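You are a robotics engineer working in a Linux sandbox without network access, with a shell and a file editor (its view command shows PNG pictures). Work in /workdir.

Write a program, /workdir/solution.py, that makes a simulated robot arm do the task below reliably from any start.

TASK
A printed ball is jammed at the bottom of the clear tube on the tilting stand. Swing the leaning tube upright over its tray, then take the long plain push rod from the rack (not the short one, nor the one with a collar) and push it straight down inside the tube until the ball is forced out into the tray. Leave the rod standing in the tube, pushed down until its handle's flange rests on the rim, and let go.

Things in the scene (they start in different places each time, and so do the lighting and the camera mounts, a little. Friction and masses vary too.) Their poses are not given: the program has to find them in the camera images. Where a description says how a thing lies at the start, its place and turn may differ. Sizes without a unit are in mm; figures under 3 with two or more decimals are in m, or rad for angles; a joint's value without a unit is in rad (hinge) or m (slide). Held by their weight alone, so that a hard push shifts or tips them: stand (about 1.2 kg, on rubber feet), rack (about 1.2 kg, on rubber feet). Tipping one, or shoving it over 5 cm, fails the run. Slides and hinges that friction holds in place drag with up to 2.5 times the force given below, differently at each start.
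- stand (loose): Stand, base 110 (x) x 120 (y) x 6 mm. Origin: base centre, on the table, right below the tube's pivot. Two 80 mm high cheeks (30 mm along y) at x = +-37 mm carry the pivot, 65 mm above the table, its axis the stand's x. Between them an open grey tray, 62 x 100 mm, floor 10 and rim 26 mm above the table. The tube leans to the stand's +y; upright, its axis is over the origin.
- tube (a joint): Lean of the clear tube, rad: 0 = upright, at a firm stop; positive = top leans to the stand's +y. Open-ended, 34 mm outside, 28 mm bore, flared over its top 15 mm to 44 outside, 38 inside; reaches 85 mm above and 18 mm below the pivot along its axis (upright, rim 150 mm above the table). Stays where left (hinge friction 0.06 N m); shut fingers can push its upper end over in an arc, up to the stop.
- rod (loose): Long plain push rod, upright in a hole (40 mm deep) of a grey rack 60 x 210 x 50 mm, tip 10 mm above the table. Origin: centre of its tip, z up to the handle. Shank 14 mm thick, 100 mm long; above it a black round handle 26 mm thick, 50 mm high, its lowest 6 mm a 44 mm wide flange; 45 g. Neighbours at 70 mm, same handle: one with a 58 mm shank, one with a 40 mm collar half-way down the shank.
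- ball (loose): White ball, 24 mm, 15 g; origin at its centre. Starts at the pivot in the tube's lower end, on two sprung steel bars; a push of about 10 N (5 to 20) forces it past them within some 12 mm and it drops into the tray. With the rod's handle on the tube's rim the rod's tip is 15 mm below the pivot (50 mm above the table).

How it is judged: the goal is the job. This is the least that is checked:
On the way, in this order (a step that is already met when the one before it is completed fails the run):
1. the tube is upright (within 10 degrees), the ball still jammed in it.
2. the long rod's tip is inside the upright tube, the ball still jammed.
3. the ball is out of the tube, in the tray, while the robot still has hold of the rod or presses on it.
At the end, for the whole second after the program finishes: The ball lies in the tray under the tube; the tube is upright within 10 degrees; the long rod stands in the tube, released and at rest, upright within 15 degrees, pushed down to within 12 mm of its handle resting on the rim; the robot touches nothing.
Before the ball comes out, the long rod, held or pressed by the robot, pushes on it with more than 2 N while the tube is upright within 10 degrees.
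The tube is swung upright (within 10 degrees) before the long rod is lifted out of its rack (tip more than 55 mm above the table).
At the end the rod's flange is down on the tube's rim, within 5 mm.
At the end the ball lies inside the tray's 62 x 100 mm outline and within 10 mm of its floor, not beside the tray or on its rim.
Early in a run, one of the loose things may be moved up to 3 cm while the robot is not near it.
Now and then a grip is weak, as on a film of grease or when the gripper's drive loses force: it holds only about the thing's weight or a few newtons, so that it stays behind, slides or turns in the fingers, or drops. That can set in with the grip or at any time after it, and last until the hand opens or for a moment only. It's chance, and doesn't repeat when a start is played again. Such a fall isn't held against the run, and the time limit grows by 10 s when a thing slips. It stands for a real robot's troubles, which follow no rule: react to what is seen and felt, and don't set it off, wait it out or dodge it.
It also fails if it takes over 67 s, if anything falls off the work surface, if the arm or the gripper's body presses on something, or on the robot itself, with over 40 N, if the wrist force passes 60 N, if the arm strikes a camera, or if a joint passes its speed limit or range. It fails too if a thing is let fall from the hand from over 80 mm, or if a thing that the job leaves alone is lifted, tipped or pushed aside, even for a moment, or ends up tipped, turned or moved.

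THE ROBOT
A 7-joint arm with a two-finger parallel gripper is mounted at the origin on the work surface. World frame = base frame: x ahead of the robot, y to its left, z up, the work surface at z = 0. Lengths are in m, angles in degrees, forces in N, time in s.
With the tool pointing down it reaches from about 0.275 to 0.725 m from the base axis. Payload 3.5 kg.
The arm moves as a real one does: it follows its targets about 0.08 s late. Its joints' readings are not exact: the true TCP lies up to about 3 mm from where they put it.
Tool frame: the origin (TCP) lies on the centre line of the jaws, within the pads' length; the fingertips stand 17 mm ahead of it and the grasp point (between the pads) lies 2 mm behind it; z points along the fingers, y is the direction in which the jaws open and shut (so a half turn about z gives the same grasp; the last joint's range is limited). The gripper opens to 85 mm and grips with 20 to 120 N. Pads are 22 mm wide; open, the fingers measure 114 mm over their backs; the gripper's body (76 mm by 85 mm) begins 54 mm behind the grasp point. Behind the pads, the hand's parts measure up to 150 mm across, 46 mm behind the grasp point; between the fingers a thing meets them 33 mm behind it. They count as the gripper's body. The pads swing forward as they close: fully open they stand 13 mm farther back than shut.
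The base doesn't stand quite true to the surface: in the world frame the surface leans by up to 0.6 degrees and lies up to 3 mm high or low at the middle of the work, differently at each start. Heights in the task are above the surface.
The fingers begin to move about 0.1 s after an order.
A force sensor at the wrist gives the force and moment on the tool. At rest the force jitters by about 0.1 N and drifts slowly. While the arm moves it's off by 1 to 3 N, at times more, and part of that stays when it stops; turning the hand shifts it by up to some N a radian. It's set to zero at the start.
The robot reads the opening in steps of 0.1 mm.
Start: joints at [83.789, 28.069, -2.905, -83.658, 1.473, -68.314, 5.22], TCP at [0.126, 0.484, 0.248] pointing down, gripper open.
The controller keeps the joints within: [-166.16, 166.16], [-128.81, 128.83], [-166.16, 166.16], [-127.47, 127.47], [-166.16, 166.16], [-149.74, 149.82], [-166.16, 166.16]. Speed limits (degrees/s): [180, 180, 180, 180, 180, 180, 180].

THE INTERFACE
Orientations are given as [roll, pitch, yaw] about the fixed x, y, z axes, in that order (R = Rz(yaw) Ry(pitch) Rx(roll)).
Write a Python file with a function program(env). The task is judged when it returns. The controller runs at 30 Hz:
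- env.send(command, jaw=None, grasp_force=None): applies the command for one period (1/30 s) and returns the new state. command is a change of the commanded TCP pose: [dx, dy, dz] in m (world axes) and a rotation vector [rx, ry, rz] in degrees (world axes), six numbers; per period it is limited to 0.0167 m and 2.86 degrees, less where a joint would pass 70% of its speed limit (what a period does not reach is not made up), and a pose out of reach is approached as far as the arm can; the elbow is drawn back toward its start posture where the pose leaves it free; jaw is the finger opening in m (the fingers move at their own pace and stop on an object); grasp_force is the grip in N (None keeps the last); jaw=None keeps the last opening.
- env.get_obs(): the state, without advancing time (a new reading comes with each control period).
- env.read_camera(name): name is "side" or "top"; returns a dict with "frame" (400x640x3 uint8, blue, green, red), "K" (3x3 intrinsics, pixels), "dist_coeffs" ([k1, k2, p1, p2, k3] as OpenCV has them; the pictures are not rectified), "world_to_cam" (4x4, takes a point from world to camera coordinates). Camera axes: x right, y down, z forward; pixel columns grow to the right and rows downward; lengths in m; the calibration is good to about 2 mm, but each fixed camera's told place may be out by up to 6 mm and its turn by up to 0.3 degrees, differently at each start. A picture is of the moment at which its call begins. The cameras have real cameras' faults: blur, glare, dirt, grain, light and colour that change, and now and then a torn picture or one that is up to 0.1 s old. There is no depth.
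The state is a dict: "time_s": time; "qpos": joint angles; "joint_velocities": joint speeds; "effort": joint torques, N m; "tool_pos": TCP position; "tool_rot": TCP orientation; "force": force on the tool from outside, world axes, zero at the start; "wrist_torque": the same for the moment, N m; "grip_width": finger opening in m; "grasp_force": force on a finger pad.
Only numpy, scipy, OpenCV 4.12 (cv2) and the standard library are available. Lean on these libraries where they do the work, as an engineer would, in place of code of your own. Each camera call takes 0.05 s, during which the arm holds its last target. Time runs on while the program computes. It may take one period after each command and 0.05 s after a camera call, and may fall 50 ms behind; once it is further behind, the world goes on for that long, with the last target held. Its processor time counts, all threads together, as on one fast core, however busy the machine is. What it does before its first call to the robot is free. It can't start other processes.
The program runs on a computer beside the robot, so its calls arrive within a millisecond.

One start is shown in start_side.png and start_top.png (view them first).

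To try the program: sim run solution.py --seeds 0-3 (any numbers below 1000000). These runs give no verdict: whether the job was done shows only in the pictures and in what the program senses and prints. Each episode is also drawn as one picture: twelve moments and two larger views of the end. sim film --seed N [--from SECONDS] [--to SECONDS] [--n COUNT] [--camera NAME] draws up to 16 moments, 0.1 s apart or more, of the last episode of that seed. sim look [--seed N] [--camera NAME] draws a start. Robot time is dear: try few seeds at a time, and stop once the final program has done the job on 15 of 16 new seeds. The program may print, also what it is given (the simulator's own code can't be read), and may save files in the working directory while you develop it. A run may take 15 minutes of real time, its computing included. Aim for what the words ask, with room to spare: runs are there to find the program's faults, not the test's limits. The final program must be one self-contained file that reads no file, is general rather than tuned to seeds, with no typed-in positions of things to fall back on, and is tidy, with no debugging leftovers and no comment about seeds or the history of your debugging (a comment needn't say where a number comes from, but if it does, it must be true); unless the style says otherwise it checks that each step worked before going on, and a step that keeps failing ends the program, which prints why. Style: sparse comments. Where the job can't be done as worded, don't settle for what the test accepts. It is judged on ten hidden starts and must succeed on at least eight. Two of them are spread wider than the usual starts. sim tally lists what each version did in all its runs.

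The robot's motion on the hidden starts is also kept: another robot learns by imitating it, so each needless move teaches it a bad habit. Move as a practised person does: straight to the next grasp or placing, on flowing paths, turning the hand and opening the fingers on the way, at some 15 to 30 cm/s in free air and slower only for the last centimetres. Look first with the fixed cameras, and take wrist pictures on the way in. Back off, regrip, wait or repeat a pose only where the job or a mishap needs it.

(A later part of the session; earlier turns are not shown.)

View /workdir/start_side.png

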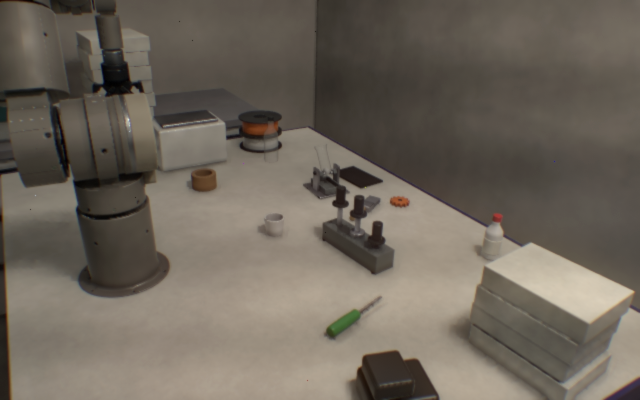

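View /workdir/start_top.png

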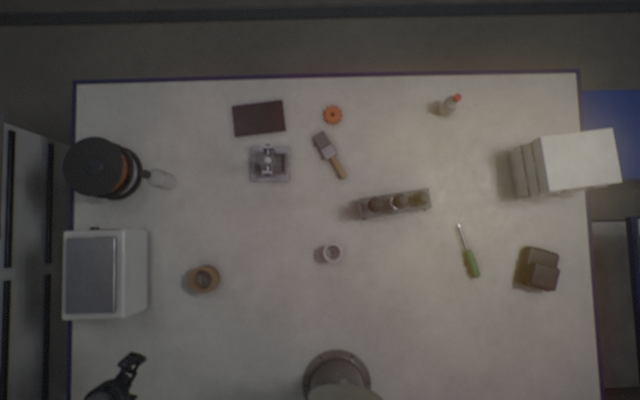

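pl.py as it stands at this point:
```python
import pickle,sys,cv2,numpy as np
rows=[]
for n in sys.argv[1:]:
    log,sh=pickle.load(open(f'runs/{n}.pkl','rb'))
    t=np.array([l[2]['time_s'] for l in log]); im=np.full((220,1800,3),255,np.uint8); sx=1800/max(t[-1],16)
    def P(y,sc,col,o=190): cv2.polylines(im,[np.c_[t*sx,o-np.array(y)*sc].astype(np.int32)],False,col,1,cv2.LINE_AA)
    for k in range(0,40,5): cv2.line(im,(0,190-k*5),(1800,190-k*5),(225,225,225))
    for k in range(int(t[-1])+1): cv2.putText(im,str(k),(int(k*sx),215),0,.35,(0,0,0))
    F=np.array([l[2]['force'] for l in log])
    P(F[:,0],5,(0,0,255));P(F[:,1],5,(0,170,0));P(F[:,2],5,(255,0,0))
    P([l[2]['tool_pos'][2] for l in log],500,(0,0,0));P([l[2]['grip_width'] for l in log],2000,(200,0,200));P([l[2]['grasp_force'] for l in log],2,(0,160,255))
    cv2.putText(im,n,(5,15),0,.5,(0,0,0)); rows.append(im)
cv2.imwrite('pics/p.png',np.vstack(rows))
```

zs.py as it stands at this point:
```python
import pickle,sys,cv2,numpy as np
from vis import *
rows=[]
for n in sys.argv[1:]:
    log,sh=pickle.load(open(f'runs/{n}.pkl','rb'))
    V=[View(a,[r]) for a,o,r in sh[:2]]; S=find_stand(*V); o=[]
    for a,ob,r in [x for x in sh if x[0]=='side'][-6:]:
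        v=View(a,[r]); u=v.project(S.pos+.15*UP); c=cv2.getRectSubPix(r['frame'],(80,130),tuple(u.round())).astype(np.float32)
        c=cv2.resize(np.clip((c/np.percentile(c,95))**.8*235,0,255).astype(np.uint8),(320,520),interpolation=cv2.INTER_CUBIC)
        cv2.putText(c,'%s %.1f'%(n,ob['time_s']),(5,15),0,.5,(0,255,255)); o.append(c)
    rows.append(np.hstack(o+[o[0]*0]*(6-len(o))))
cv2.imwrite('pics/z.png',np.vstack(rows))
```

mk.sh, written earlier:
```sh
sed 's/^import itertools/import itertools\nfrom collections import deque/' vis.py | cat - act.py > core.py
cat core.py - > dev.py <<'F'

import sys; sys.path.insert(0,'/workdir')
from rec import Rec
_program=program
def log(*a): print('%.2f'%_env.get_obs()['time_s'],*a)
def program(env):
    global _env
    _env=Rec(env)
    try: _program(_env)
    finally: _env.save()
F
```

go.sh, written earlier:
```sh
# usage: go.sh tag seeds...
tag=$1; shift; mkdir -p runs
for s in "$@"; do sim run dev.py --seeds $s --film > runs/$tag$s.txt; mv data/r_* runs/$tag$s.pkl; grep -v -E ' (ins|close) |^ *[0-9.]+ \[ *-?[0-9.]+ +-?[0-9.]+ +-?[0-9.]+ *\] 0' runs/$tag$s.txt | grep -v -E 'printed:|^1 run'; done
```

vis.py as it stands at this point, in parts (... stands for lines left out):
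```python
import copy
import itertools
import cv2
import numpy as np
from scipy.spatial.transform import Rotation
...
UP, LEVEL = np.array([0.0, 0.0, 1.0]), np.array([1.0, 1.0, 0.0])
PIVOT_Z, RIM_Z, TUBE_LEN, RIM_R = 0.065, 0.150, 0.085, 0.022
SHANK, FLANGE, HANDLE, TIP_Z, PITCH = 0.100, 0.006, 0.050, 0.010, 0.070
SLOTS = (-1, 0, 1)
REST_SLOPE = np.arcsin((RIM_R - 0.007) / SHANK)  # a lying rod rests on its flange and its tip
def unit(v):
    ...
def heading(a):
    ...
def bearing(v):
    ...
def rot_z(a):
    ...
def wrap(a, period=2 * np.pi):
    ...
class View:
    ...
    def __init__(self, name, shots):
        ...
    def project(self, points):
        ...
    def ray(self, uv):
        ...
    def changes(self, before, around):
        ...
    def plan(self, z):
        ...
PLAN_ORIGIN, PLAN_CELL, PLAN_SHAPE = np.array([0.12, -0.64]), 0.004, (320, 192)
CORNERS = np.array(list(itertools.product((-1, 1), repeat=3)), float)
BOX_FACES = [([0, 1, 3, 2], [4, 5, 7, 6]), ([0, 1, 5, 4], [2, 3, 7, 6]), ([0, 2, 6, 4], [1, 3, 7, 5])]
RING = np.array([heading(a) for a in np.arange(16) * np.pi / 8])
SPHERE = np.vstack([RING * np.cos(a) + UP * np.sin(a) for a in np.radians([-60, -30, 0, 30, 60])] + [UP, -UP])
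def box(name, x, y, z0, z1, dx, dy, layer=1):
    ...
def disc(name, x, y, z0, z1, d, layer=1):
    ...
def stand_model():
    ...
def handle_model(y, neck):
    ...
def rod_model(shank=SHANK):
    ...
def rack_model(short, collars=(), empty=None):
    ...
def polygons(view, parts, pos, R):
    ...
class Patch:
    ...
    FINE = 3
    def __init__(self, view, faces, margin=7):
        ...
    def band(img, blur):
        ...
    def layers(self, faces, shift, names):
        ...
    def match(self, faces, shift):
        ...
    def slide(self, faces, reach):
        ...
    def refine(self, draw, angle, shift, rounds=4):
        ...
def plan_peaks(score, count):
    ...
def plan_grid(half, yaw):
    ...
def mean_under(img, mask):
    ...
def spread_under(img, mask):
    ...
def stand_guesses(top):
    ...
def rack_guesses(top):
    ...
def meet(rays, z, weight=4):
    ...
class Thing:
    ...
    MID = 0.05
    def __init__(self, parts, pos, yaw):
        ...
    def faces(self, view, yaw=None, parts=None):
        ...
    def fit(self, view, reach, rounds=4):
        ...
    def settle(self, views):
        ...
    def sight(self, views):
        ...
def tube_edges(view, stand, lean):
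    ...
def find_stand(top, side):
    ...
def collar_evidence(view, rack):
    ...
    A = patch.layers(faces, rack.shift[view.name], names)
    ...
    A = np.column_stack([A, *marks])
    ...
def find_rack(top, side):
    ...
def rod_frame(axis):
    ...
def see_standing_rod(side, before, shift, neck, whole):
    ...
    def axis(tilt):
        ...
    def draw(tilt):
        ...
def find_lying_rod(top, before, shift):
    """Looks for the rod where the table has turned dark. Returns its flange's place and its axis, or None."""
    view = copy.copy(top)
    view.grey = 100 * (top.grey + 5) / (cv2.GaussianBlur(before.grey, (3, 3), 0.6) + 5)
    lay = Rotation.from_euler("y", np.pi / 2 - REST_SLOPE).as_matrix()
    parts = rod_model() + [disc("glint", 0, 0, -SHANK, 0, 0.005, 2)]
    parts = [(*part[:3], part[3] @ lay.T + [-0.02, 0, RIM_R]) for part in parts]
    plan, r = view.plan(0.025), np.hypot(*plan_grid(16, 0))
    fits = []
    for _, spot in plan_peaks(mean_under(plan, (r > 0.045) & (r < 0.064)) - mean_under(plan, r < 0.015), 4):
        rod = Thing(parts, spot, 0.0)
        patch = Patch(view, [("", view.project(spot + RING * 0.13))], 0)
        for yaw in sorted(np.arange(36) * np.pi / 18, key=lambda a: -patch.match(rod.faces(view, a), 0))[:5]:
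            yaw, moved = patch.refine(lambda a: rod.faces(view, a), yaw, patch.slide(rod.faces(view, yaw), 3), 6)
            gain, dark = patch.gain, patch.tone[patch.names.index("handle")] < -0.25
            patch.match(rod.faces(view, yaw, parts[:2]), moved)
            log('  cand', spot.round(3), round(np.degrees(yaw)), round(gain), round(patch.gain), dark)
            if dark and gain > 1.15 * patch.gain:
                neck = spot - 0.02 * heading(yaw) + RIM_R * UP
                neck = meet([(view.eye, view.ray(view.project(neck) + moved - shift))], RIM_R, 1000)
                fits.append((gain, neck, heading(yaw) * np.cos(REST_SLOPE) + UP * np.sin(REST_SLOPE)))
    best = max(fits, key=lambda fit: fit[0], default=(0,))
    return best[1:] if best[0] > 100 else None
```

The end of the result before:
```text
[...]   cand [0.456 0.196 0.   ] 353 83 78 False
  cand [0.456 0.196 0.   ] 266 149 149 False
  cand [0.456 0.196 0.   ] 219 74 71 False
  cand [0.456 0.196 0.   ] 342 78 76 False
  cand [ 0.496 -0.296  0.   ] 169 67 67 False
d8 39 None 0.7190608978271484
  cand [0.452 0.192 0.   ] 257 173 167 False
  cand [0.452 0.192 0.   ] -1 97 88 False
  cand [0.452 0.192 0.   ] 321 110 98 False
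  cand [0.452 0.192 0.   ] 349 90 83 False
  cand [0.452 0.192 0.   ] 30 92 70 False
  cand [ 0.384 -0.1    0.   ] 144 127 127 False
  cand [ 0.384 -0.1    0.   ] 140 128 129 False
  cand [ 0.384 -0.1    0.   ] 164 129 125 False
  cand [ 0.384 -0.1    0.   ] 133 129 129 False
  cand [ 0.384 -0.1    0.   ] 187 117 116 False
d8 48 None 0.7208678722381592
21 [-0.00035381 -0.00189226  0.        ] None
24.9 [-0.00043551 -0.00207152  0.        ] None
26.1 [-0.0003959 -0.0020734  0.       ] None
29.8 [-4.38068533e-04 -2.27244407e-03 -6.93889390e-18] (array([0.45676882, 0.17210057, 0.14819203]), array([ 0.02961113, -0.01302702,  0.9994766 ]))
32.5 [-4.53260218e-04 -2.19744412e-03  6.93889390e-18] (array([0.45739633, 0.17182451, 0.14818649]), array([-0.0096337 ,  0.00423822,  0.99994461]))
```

```bash
cd /workdir; sed -i "s/gain > 1.15 \* patch.gain/gain > 1.05 * patch.gain/; /log('  cand'/d; s/best\[0\] > 100/best[0] > 120/" vis.py; sh mk.sh; sh go.sh c 4 5 12 16 17 18 19 20 21 22; python3 pl.py c4 c5 c12 c16 c17 c18 c19 c20 c21 c22
```

View /workdir/pics/p.png

```text
seed 4: ran (15.02 s, 0.33 s of it while the program computed)
  peaks (forces smoothed over 0.04 s; joint_speed as a share of its limit): {'wrist_N': 9.39, 'joint_speed': 0.23}
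    0.42 survey [ 0.544  0.178 -0.   ] -16.0 [ 0.648 -0.186 -0.   ] -7.0 1 {-1: -0.17, 0: 1.64}
    2.31 glance [ 0.3 -0.   0. ]
    4.28 stop 3.7 [1.2 1.2 1.1 1.1 1.1 1.  2.3 2.9] max 3.5 lift 0.0 n 32
    6.26 glance [-0.2  0.3  0. ]
    7.56 closed 0.024752 58.74029874801636 [-0.1 -0.   0. ] 3 [0.  0.3 0.1]
    10.28 aim slid -2.4 [ 7.  -3.5  0.3] -2.8 lean 0.0
    12.78 rim 50.6 True [0.076] 10 [ 0.8 -0.3 50.6]
    13.72 in tube (array([  1.9,  -1. , 153.5]), np.float64(0.8))
    Done: the rod stands in the tube with its flange on the rim
seed 4 drawn, picture: /workdir/pics/film_35_4.png
seed 5: ran (14.71 s, 0.21 s of it while the program computed)
  peaks (forces smoothed over 0.04 s; joint_speed as a share of its limit): {'wrist_N': 8.41, 'joint_speed': 0.34}
    0.31 survey [0.646 0.084 0.   ] -24.0 [ 0.448 -0.24  -0.   ] -25.0 -1 {0: 0.72, 1: -0.03}
    2.66 glance [-0.8 -1.2  0. ]
    4.86 stop -0.1 [1.1 1.1 1.1 1.1 1.1 1.1 2.3 3.4] max 1.5 lift 0.0 n 31
    6.44 glance [-0.   0.3 -0. ]
    7.67 closed 0.024752 58.751344084739685 [0. 0. 0.] 3 [-0.   0.1 -0.5]
    9.89 aim slid -2.2 [ 1.9 -1.3 -0. ] 0.8 lean 0.3
    12.43 rim 49.9 True [0.0758] 10 [ 0.8  1.4 49.9]
    13.41 in tube (array([ -0.5,   0.3, 152.8]), np.float64(0.6))
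    Done: the rod stands in the tube with its flange on the rim
seed 5 drawn, picture: /workdir/pics/film_36_5.png
seed 12: ran (15.59 s, 0.19 s of it while the program computed)
  peaks (forces smoothed over 0.04 s; joint_speed as a share of its limit): {'wrist_N': 10.1, 'joint_speed': 0.35}
    0.29 survey [ 0.565  0.287 -0.   ] -28.0 [ 0.458 -0.111  0.   ] -17.0 0 {-1: -0.26, 1: 0.58}
    2.31 glance [0.3 0.8 0. ]
    4.41 stop 1.2 [1.2 1.2 1.1 1.  1.  1.1 1.1 2.5] max 1.3 lift 0.0 n 32
    6.56 glance [ 0.1 -0.  -0. ]
    7.79 closed 0.024514 58.748647570610046 [0. 0. 0.] 3 [-0.1 -0.1  0.1]
    10.64 aim slid -5.6 [ 3.  -1.6  0. ] -0.6 lean 0.0
    13.31 rim 46.5 True [0.0727] 11 [ 0.7  1.7 46.5]
    14.29 in tube (array([ -0.9,   0.4, 154.3]), np.float64(0.4))
    Done: the rod stands in the tube with its flange on the rim
seed 12 drawn, picture: /workdir/pics/film_37_12.png
seed 16: ran (2.88 s, 0.88 s of it while the program computed)
  peaks (forces smoothed over 0.04 s; joint_speed as a share of its limit): {'wrist_N': 0.06, 'joint_speed': 0.0}
    Stopped: the stand and the rack were not both found
seed 17: ran (15.09 s, 0.23 s of it while the program computed)
  peaks (forces smoothed over 0.04 s; joint_speed as a share of its limit): {'wrist_N': 9.77, 'joint_speed': 0.23}
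    0.33 survey [ 0.561  0.261 -0.   ] 9.0 [ 0.467 -0.207 -0.   ] 12.0 -1 {0: -0.17, 1: 1.23}
    1.91 glance [0.2 1.  0. ]
    4.17 stop -5.5 [2.  1.9 1.8 1.8 1.8 1.8 1.8 3.1] max 2.3 lift 0.5 n 37
    6.29 glance [-0.1 -0.3  0. ]
    7.56 closed 0.024752 58.75126540660858 [-0.   0.1  0. ] 3 [-0.1  0.1 -0. ]
    10.38 aim slid -0.8 [-2.4  1.2 -0. ] -0.6 lean 0.0
    12.84 rim 51.7 True [0.0771] 10 [ 0.5  1.6 51.7]
    13.79 in tube (array([  0.7,  -0.4, 151.7]), np.float64(0.0))
    Done: the rod stands in the tube with its flange on the rim
seed 17 drawn, picture: /workdir/pics/film_39_17.png
seed 18: ran (19.9 s, 0.33 s of it while the program computed)
  peaks (forces smoothed over 0.04 s; joint_speed as a share of its limit): {'wrist_N': 15.43, 'joint_speed': 0.3}
    0.43 survey [0.522 0.29  0.001] -20.0 [ 0.598 -0.275  0.001] 14.0 0 {-1: -0.15, 1: 1.64}
    2.28 glance [-0.2 -0.4  0. ]
    5.15 stop -6.3 [1.  1.  0.9 1.  1.  0.9 2.  3.4] max 5.4 lift 1.3 n 48
    7.83 glance [ 0.1  0.1 -0. ]
    9.07 closed 0.024752 58.65845561027527 [-0.2 -0.1  0. ] 3 [-0.9 -0.3 -0.3]
    12.45 aim slid -3.0 [-1.1  0.5  0. ] 1.3 lean 0.0
    14.98 rim 49.3 True [0.0752] 11 [-0.6  0.3 49.3]
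    15.97 in tube (array([  1.1,  -0.5, 129.1]), np.float64(0.6))
    16.12 in tube (array([  1.2,  -0.6, 129. ]), np.float64(0.8))
    18.60 in tube (array([  2. ,  -1. , 154.4]), np.float64(2.0))
    Done: the rod stands in the tube with its flange on the rim
seed 18 drawn, picture: /workdir/pics/film_40_18.png
seed 19: ran (14.46 s, 0.23 s of it while the program computed)
  peaks (forces smoothed over 0.04 s; joint_speed as a share of its limit): {'wrist_N': 15.29, 'joint_speed': 0.23}
    0.33 survey [ 0.459  0.138 -0.   ] -16.0 [ 0.5   -0.127 -0.   ] 1.0 0 {-1: -0.08, 1: 0.73}
    2.08 glance [-0.3 -0.4 -0. ]
    4.34 stop -2.9 [0.8 0.8 0.8 0.9 1.  1.  1.4 3.2] max 1.0 lift 0.2 n 37
    5.96 glance [-0.3 -0.7  0. ]
    7.39 closed 0.024871 58.14046382904053 [-3.3 -1.6  0. ] 9 [-0.8 -0.5  1.3]
    9.71 aim slid -2.8 [ 0.1 -0.1 -0. ] -0.2 lean 0.0
    12.21 rim 50.7 True [0.0766] 10 [ 0.3  1.  50.7]
    13.16 in tube (array([  1.1,  -0.5, 153.5]), np.float64(0.5))
    Done: the rod stands in the tube with its flange on the rim
seed 19 drawn, picture: /workdir/pics/film_41_19.png
seed 20: ran (13.77 s, 0.2 s of it while the program computed)
  peaks (forces smoothed over 0.04 s; joint_speed as a share of its limit): {'wrist_N': 16.39, 'joint_speed': 0.23}
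    0.30 survey [ 0.446  0.133 -0.001] -10.0 [ 0.556 -0.171  0.   ] 7.0 -1 {0: 0.11, 1: 0.94}
    1.95 glance [ 0.2  0.9 -0. ]
    3.75 stop 8.4 [0.7 0.8 0.7 0.8 0.8 0.8 1.9 3. ] max 5.2 lift 1.1 n 27
    5.30 glance [ 0.1  0.3 -0. ]
    6.77 closed 0.024752 58.087613582611084 [-2.2 -1.3  0. ] 9 [-0.5 -0.5  0.3]
    9.05 aim slid -36.4 [ 6.  -2.8  0.1] -7.0 lean 0.0
    11.48 rim 50.1 True [0.0743] 9 [ 0.7  0.7 50.1]
    12.47 in tube (array([  4.7,  -2.2, 152.5]), np.float64(1.8))
    Done: the rod stands in the tube with its flange on the rim
seed 20 drawn, picture: /workdir/pics/film_42_20.png
seed 21: ran (15.36 s, 0.23 s of it while the program computed)
  peaks (forces smoothed over 0.04 s; joint_speed as a share of its limit): {'wrist_N': 9.06, 'joint_speed': 0.35}
    0.33 survey [ 0.651  0.185 -0.002] -23.0 [ 0.531 -0.264 -0.001] -16.0 -1 {0: 1.09, 1: -0.13}
    2.51 glance [-1.2 -2.5  0. ]
    4.67 stop -2.4 [1.3 1.4 1.4 1.5 1.5 1.5 1.8 3.7] max 6.1 lift 0.2 n 38
    6.49 glance [ 0. -0. -0.]
    7.89 closed 0.024752 58.511032462120056 [-0.5  0.   0. ] 6 [-1.1 -0.3  0.8]
    10.44 aim slid -4.2 [ 0.2 -0.1 -0. ] 1.0 lean 1.9
    13.07 rim 46.6 True [0.0724] 8 [ 0.2  0.9 46.6]
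    14.06 in tube (array([  1.5,  -0.9, 151.7]), np.float64(0.5))
    Done: the rod stands in the tube with its flange on the rim
seed 21 drawn, picture: /workdir/pics/film_43_21.png
seed 22: ran (15.5 s, 0.22 s of it while the program computed)
  peaks (forces smoothed over 0.04 s; joint_speed as a share of its limit): {'wrist_N': 13.03, 'joint_speed': 0.28}
    0.32 survey [ 0.52   0.044 -0.   ] 9.0 [ 0.549 -0.152  0.   ] -11.0 1 {-1: 2.52, 0: -0.18}
    2.17 glance [0.6 0.4 0. ]
    Swinging the tube: it jammed
    4.08 glance [ 0.5 -6.8  0. ]
    4.22 MOVED [ 0.0014 -0.0043 -0.    ] -1.3700169823884762
    6.02 stop 5.6 [0.4 0.3 0.3 0.4 0.5 0.4 1.1 2.6] max 5.9 lift 1.3 n 21
    7.50 glance [0.3 0.1 0. ]
    8.80 closed 0.024752 58.754501938819885 [0. 0. 0.] 3 [-0.   0.   0.7]
    10.65 aim slid -4.4 [ 2.6 -1.5  0. ] -0.9 lean 0.0
    13.22 rim 48.4 True [0.0745] 10 [ 0.2  1.1 48.4]
    14.20 in tube (array([ -0.6,   0.4, 152.9]), np.float64(0.7))
    Done: the rod stands in the tube with its flange on the rim
seed 22 drawn, picture: /workdir/pics/film_44_22.png
Traceback (most recent call last):
  File "/workdir/pl.py", line 5, in <module>
    t=np.array([l[2]['time_s'] for l in log]); im=np.full((220,1800,3),255,np.uint8); sx=1800/max(t[-1],16)
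                                                                                                  ~^^^^
IndexError: index -1 is out of bounds for axis 0 with size 0
```

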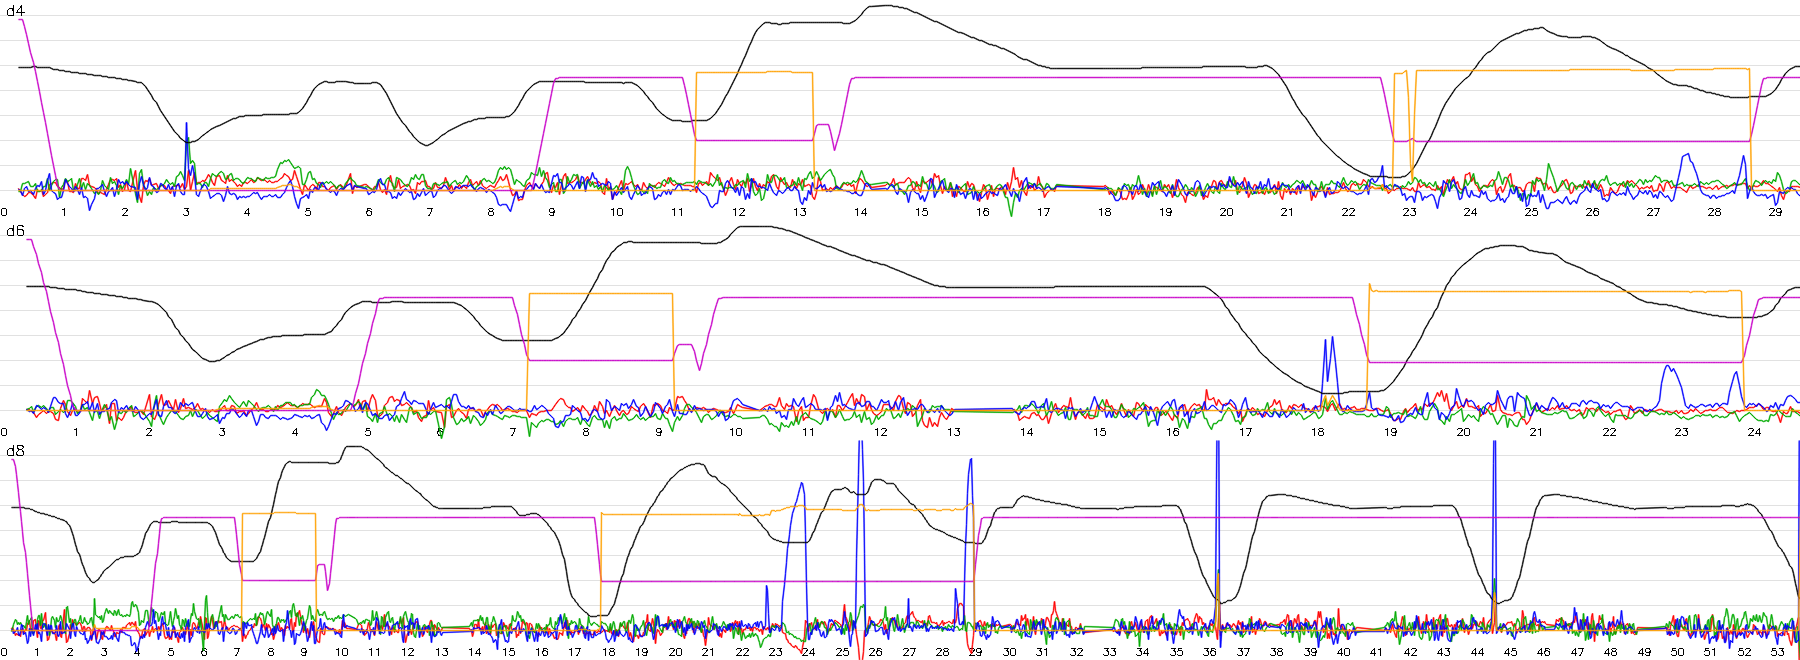

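```bash
cd /workdir; cat > sw.py <<'E'
import pickle,sys
from vis import *
for n in sys.argv[1:]:
    log,sh=pickle.load(open(f'runs/{n}.pkl','rb')); S=find_stand(*[View(a,[r]) for a,o,r in sh[:2]]); R=rot_z(-S.yaw); print(n,'lean',np.degrees(S.lean).round())
    k=[i for i,(c,j,o) in enumerate(log) if (R@o['wrist_torque'])[0]>.25 and o['tool_pos'][2]<.16][0]
    for c,j,o in log[k-2:k+12]:
        print('  %.2f'%o['time_s'],(R@(o['tool_pos']-S.pos)*1e3).round(),(R@o['force']).round(1),(R@o['wrist_torque']/.22).round(1)[:2],round(o['grasp_force'],1))
E
python3 sw.py c4 c18 c20 c21 c22 c17
python3 - <<'E'
import pickle
from vis import *
log,sh=pickle.load(open(f'runs/c16.pkl','rb')); top,side=[View(a,[r]) for a,o,r in sh[:2]]
print(stand_guesses(top),rack_guesses(top),find_stand(top,side),find_rack(top,side))
cv2.imwrite('pics/a.png',cv2.resize(np.hstack([top.colour,side.colour]).astype(np.uint8),None,fx=1.5,fy=1.5))
E
python3 zs.py c4 c18 c20
```

View /workdir/pics/a.png

View /workdir/pics/z.png

```text
c4 lean 34.0
  3.17 [ -2.  83. 110.] [ 0.6  1.  -0.2] [-0.  -0.1] 0.0
  3.21 [ -1.  81. 111.] [1.6 2.1 0. ] [ 0.1 -0.1] 0.0
  3.24 [ -1.  79. 113.] [-0.7  4.1 -1.8] [2. 1.] 1.0
  3.27 [ -1.  77. 114.] [-0.9  5.2  0.8] [3.2 1.9] 2.2
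  3.31 [ -1.  76. 116.] [-0.8  5.6  2. ] [3.9 1.6] 2.7
  3.34 [ -1.  74. 118.] [-1.1  3.9  0.1] [2.7 1.9] 2.1
  3.38 [ -1.  71. 121.] [-1.4  3.7 -1.1] [1.2 2. ] 1.4
  3.41 [ -0.  70. 124.] [ 0.9  2.8 -0.8] [1.4 0.4] 0.7
  3.44 [  0.  68. 127.] [ 1.8  3.  -0.8] [1.5 0.3] 0.7
  3.48 [  1.  66. 129.] [ 0.8  2.9 -1.3] [1.4 0.1] 0.7
  3.51 [  1.  64. 132.] [-0.1  3.   0.4] [1.5 0.1] 0.7
  3.54 [  1.  62. 134.] [ 0.6  3.2 -0.9] [ 1.5 -0.2] 0.7
  3.58 [  1.  60. 136.] [ 1.5  3.5 -0.3] [ 1.5 -0.4] 0.7
  3.61 [  0.  57. 138.] [ 0.9  4.9 -0.8] [ 1.5 -0.6] 0.7
c18 lean 51.0
  3.15 [ -3. 100.  83.] [ 0.7 -0.9 -1.7] [-0.3  0.2] 0.0
  3.18 [-3. 97. 83.] [ 0.9 -0.1 -0.6] [-0.   0.1] 0.0
  3.22 [-2. 95. 84.] [-1.1  7.3  3.8] [5.  1.2] 0.0
  3.25 [-2. 94. 86.] [1.  7.1 4.5] [4.7 0.3] 0.0
  3.28 [-2. 92. 87.] [0.1 9.5 5.2] [5.5 0.2] 0.0
  3.32 [-2. 90. 89.] [0.4 8.4 4.8] [ 5.5 -0.1] 0.0
  3.35 [-2. 88. 91.] [0.2 6.1 3.1] [ 4.  -0.1] 0.0
  3.38 [-1. 86. 93.] [-0.5  4.   1.6] [2.6 0.5] 0.0
  3.42 [-1. 84. 95.] [ 1.2  1.8 -0. ] [ 0.8 -0.3] 0.0
  3.45 [-1. 82. 98.] [ 0.7  0.1 -0.3] [-0.3  0. ] 0.0
  3.48 [ -0.  81. 101.] [0.4 1.5 0.1] [-0.2 -0.1] 0.0
  3.52 [ -0.  80. 104.] [ 0.9  0.1 -0. ] [-0.2 -0.2] 0.0
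  3.55 [ -0.  79. 108.] [0.8 0.6 0.4] [ 0.  -0.1] 0.0
  3.58 [ -0.  79. 111.] [0.  1.7 0.7] [ 0.  -0.1] 0.0
c20 lean 34.0
  2.82 [ -1.  84. 112.] [1.2 0.7 0.6] [-0.3 -0. ] 0.0
  2.85 [ -1.  82. 113.] [1.2 0.4 0.3] [-0.1 -0. ] 0.0
  2.88 [ -1.  80. 113.] [0.2 4.2 1.8] [3.  1.3] 1.9
  2.92 [ -1.  79. 114.] [-0.7  7.   4.6] [5.1 2.5] 3.3
  2.95 [ -1.  77. 116.] [-1.7  7.4  5.3] [5.2 2.7] 3.3
  2.98 [ -1.  75. 118.] [-1.8  4.1  3.5] [3.5 2.9] 2.2
  3.02 [ -1.  73. 120.] [-0.6  1.5 -0.8] [1.7 1.8] 1.0
  3.05 [ -0.  71. 123.] [2.3 0.1 0.5] [0.7 0.3] 0.5
  3.08 [  0.  69. 126.] [ 2.5  0.5 -0.6] [0.8 0.1] 0.5
  3.12 [  0.  67. 129.] [1.9 1.  0.6] [0.8 0. ] 0.5
  3.15 [  0.  65. 131.] [ 2.3  1.5 -0.3] [ 0.9 -0.1] 0.5
  3.18 [  0.  63. 133.] [ 1.3  1.7 -1.1] [ 0.9 -0.2] 0.5
  3.22 [  0.  61. 135.] [ 1.   0.5 -0.5] [ 0.9 -0.2] 0.5
  3.25 [  0.  59. 137.] [2.1 1.  0.5] [ 0.9 -0.3] 0.5
c21 lean 28.0
  3.38 [ -1.  79. 121.] [ 0.3 -0.5 -0.8] [-0.2  0.1] 0.0
  3.41 [ -0.  76. 121.] [-0.4 -0.6 -0.9] [-0.2  0. ] 0.1
  3.44 [ -0.  74. 122.] [-1.   7.9  1.8] [6.1 0.8] 3.5
  3.48 [ -0.  72. 123.] [-0.1  6.9  2.4] [ 4.7 -0. ] 2.8
  3.51 [ -0.  70. 125.] [-0.1  5.1  0.6] [ 3.9 -0.1] 2.3
  3.54 [ -0.  67. 127.] [-0.7  6.   1.8] [ 4.5 -0.3] 2.6
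  3.58 [ -0.  65. 130.] [0.4 4.3 0.7] [3.1 0. ] 1.8
  3.61 [ -0.  63. 133.] [-0.8  2.4 -0.4] [1.6 0.3] 0.9
  3.64 [ -0.  60. 135.] [-0.2  1.  -1.3] [1.1 0.3] 0.6
  3.67 [ -0.  58. 137.] [ 0.1  1.  -0.9] [1.2 0.1] 0.6
  3.71 [ -0.  56. 139.] [ 0.1  1.4 -0.3] [1.1 0.2] 0.6
  3.74 [  0.  53. 141.] [-0.1  1.5 -0.4] [1.2 0.2] 0.6
  3.77 [ -0.  50. 142.] [ 0.1  0.7 -1.1] [1.2 0.2] 0.6
  3.81 [ -0.  48. 144.] [ 0.6  0.8 -1.3] [ 1.  -0.1] 0.6
c22 lean 30.0
  3.00 [ -1.  83. 118.] [-1.6  0.3 -0.9] [-0.1  0.1] 0.0
  3.03 [ -0.  80. 118.] [-0.2  0.1  0.4] [-0.3  0. ] 0.0
  3.07 [ -0.  78. 118.] [-1.7  3.7  2.4] [3.  0.8] 1.9
  3.10 [  0.  77. 118.] [-3.1 10.1  6.4] [8.1 2.3] 4.8
  3.13 [  1.  76. 119.] [-2.2  8.8  4.4] [6.4 1.5] 3.6
  3.17 [  1.  74. 120.] [-2.3  8.5  5.2] [6.1 1.5] 3.6
  3.20 [  2.  71. 121.] [-2.   7.   5.2] [5.1 1.2] 3.3
  3.23 [  2.  70. 122.] [-1.4  5.5  4.7] [4.1 0.9] 2.7
  3.27 [  2.  70. 123.] [0.1 3.  2.2] [2.4 0.2] 1.6
  3.30 [  1.  70. 123.] [ 1.5  1.5 -1.3] [ 0.5 -0.6] 0.2
  3.33 [  0.  71. 124.] [ 0.8  1.3 -1.3] [ 0.1 -0.1] 0.0
  3.37 [ -1.  71. 126.] [ 0.3  1.4 -2.5] [-0.1  0.1] 0.0
  3.40 [ -2.  72. 129.] [-0.1  0.6 -2.8] [-0.1  0.2] 0.0
  3.43 [ -3.  73. 133.] [-1.5 -1.7 -2. ] [0.  0.2] 0.0
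c17 lean 27.0
  2.91 [ -0.  66. 125.] [ 0.4 -0.3 -0.2] [-0.2  0.2] 0.0
  2.94 [ -0.  64. 127.] [ 0.6 -1.  -0.8] [0.2 0.1] 0.3
  2.98 [  0.  62. 129.] [ 0.9  1.4 -1.2] [1.2 0.4] 0.7
  3.01 [  0.  61. 132.] [ 2.   1.3 -0.9] [1.2 0.2] 0.6
  3.04 [  0.  59. 134.] [ 1.2  1.6 -0.7] [1.4 0.2] 0.6
  3.08 [  0.  58. 137.] [ 1.1  2.5 -0.8] [1.5 0.3] 0.7
  3.11 [  0.  55. 139.] [ 1.5  3.7 -1.2] [1.5 0.5] 0.7
  3.14 [  0.  53. 140.] [ 0.2  2.6 -1.2] [1.6 0.5] 0.8
  3.17 [  0.  50. 142.] [0.  3.6 0.1] [1.6 0.6] 1.0
  3.21 [  0.  48. 143.] [-0.5  2.5  0.1] [1.7 0.9] 1.0
  3.24 [  0.  45. 145.] [-0.5  1.2  0.5] [1.8 1.1] 1.1
  3.27 [  0.  43. 146.] [-0.2  2.1 -0.3] [1.8 1.2] 1.1
  3.31 [ -0.  42. 146.] [-0.5  1.8  0.7] [1.8 1.2] 1.1
  3.34 [ -0.  41. 147.] [-1.1  1.5  1.2] [1.9 1.1] 1.2
[array([0.64 , 0.076, 0.   ]), array([ 0.736, -0.084,  0.   ]), array([0.4  , 0.004, 0.   ])] [(array([ 0.552, -0.084,  0.   ]), np.float64(0.7330382858376184)), (array([ 0.348, -0.352,  0.   ]), np.float64(-0.9424777960769379)), (array([0.332, 0.324, 0.   ]), np.float64(-0.10471975511965978))] None <vis.Thing object at 0x7fc39ec30180>
```

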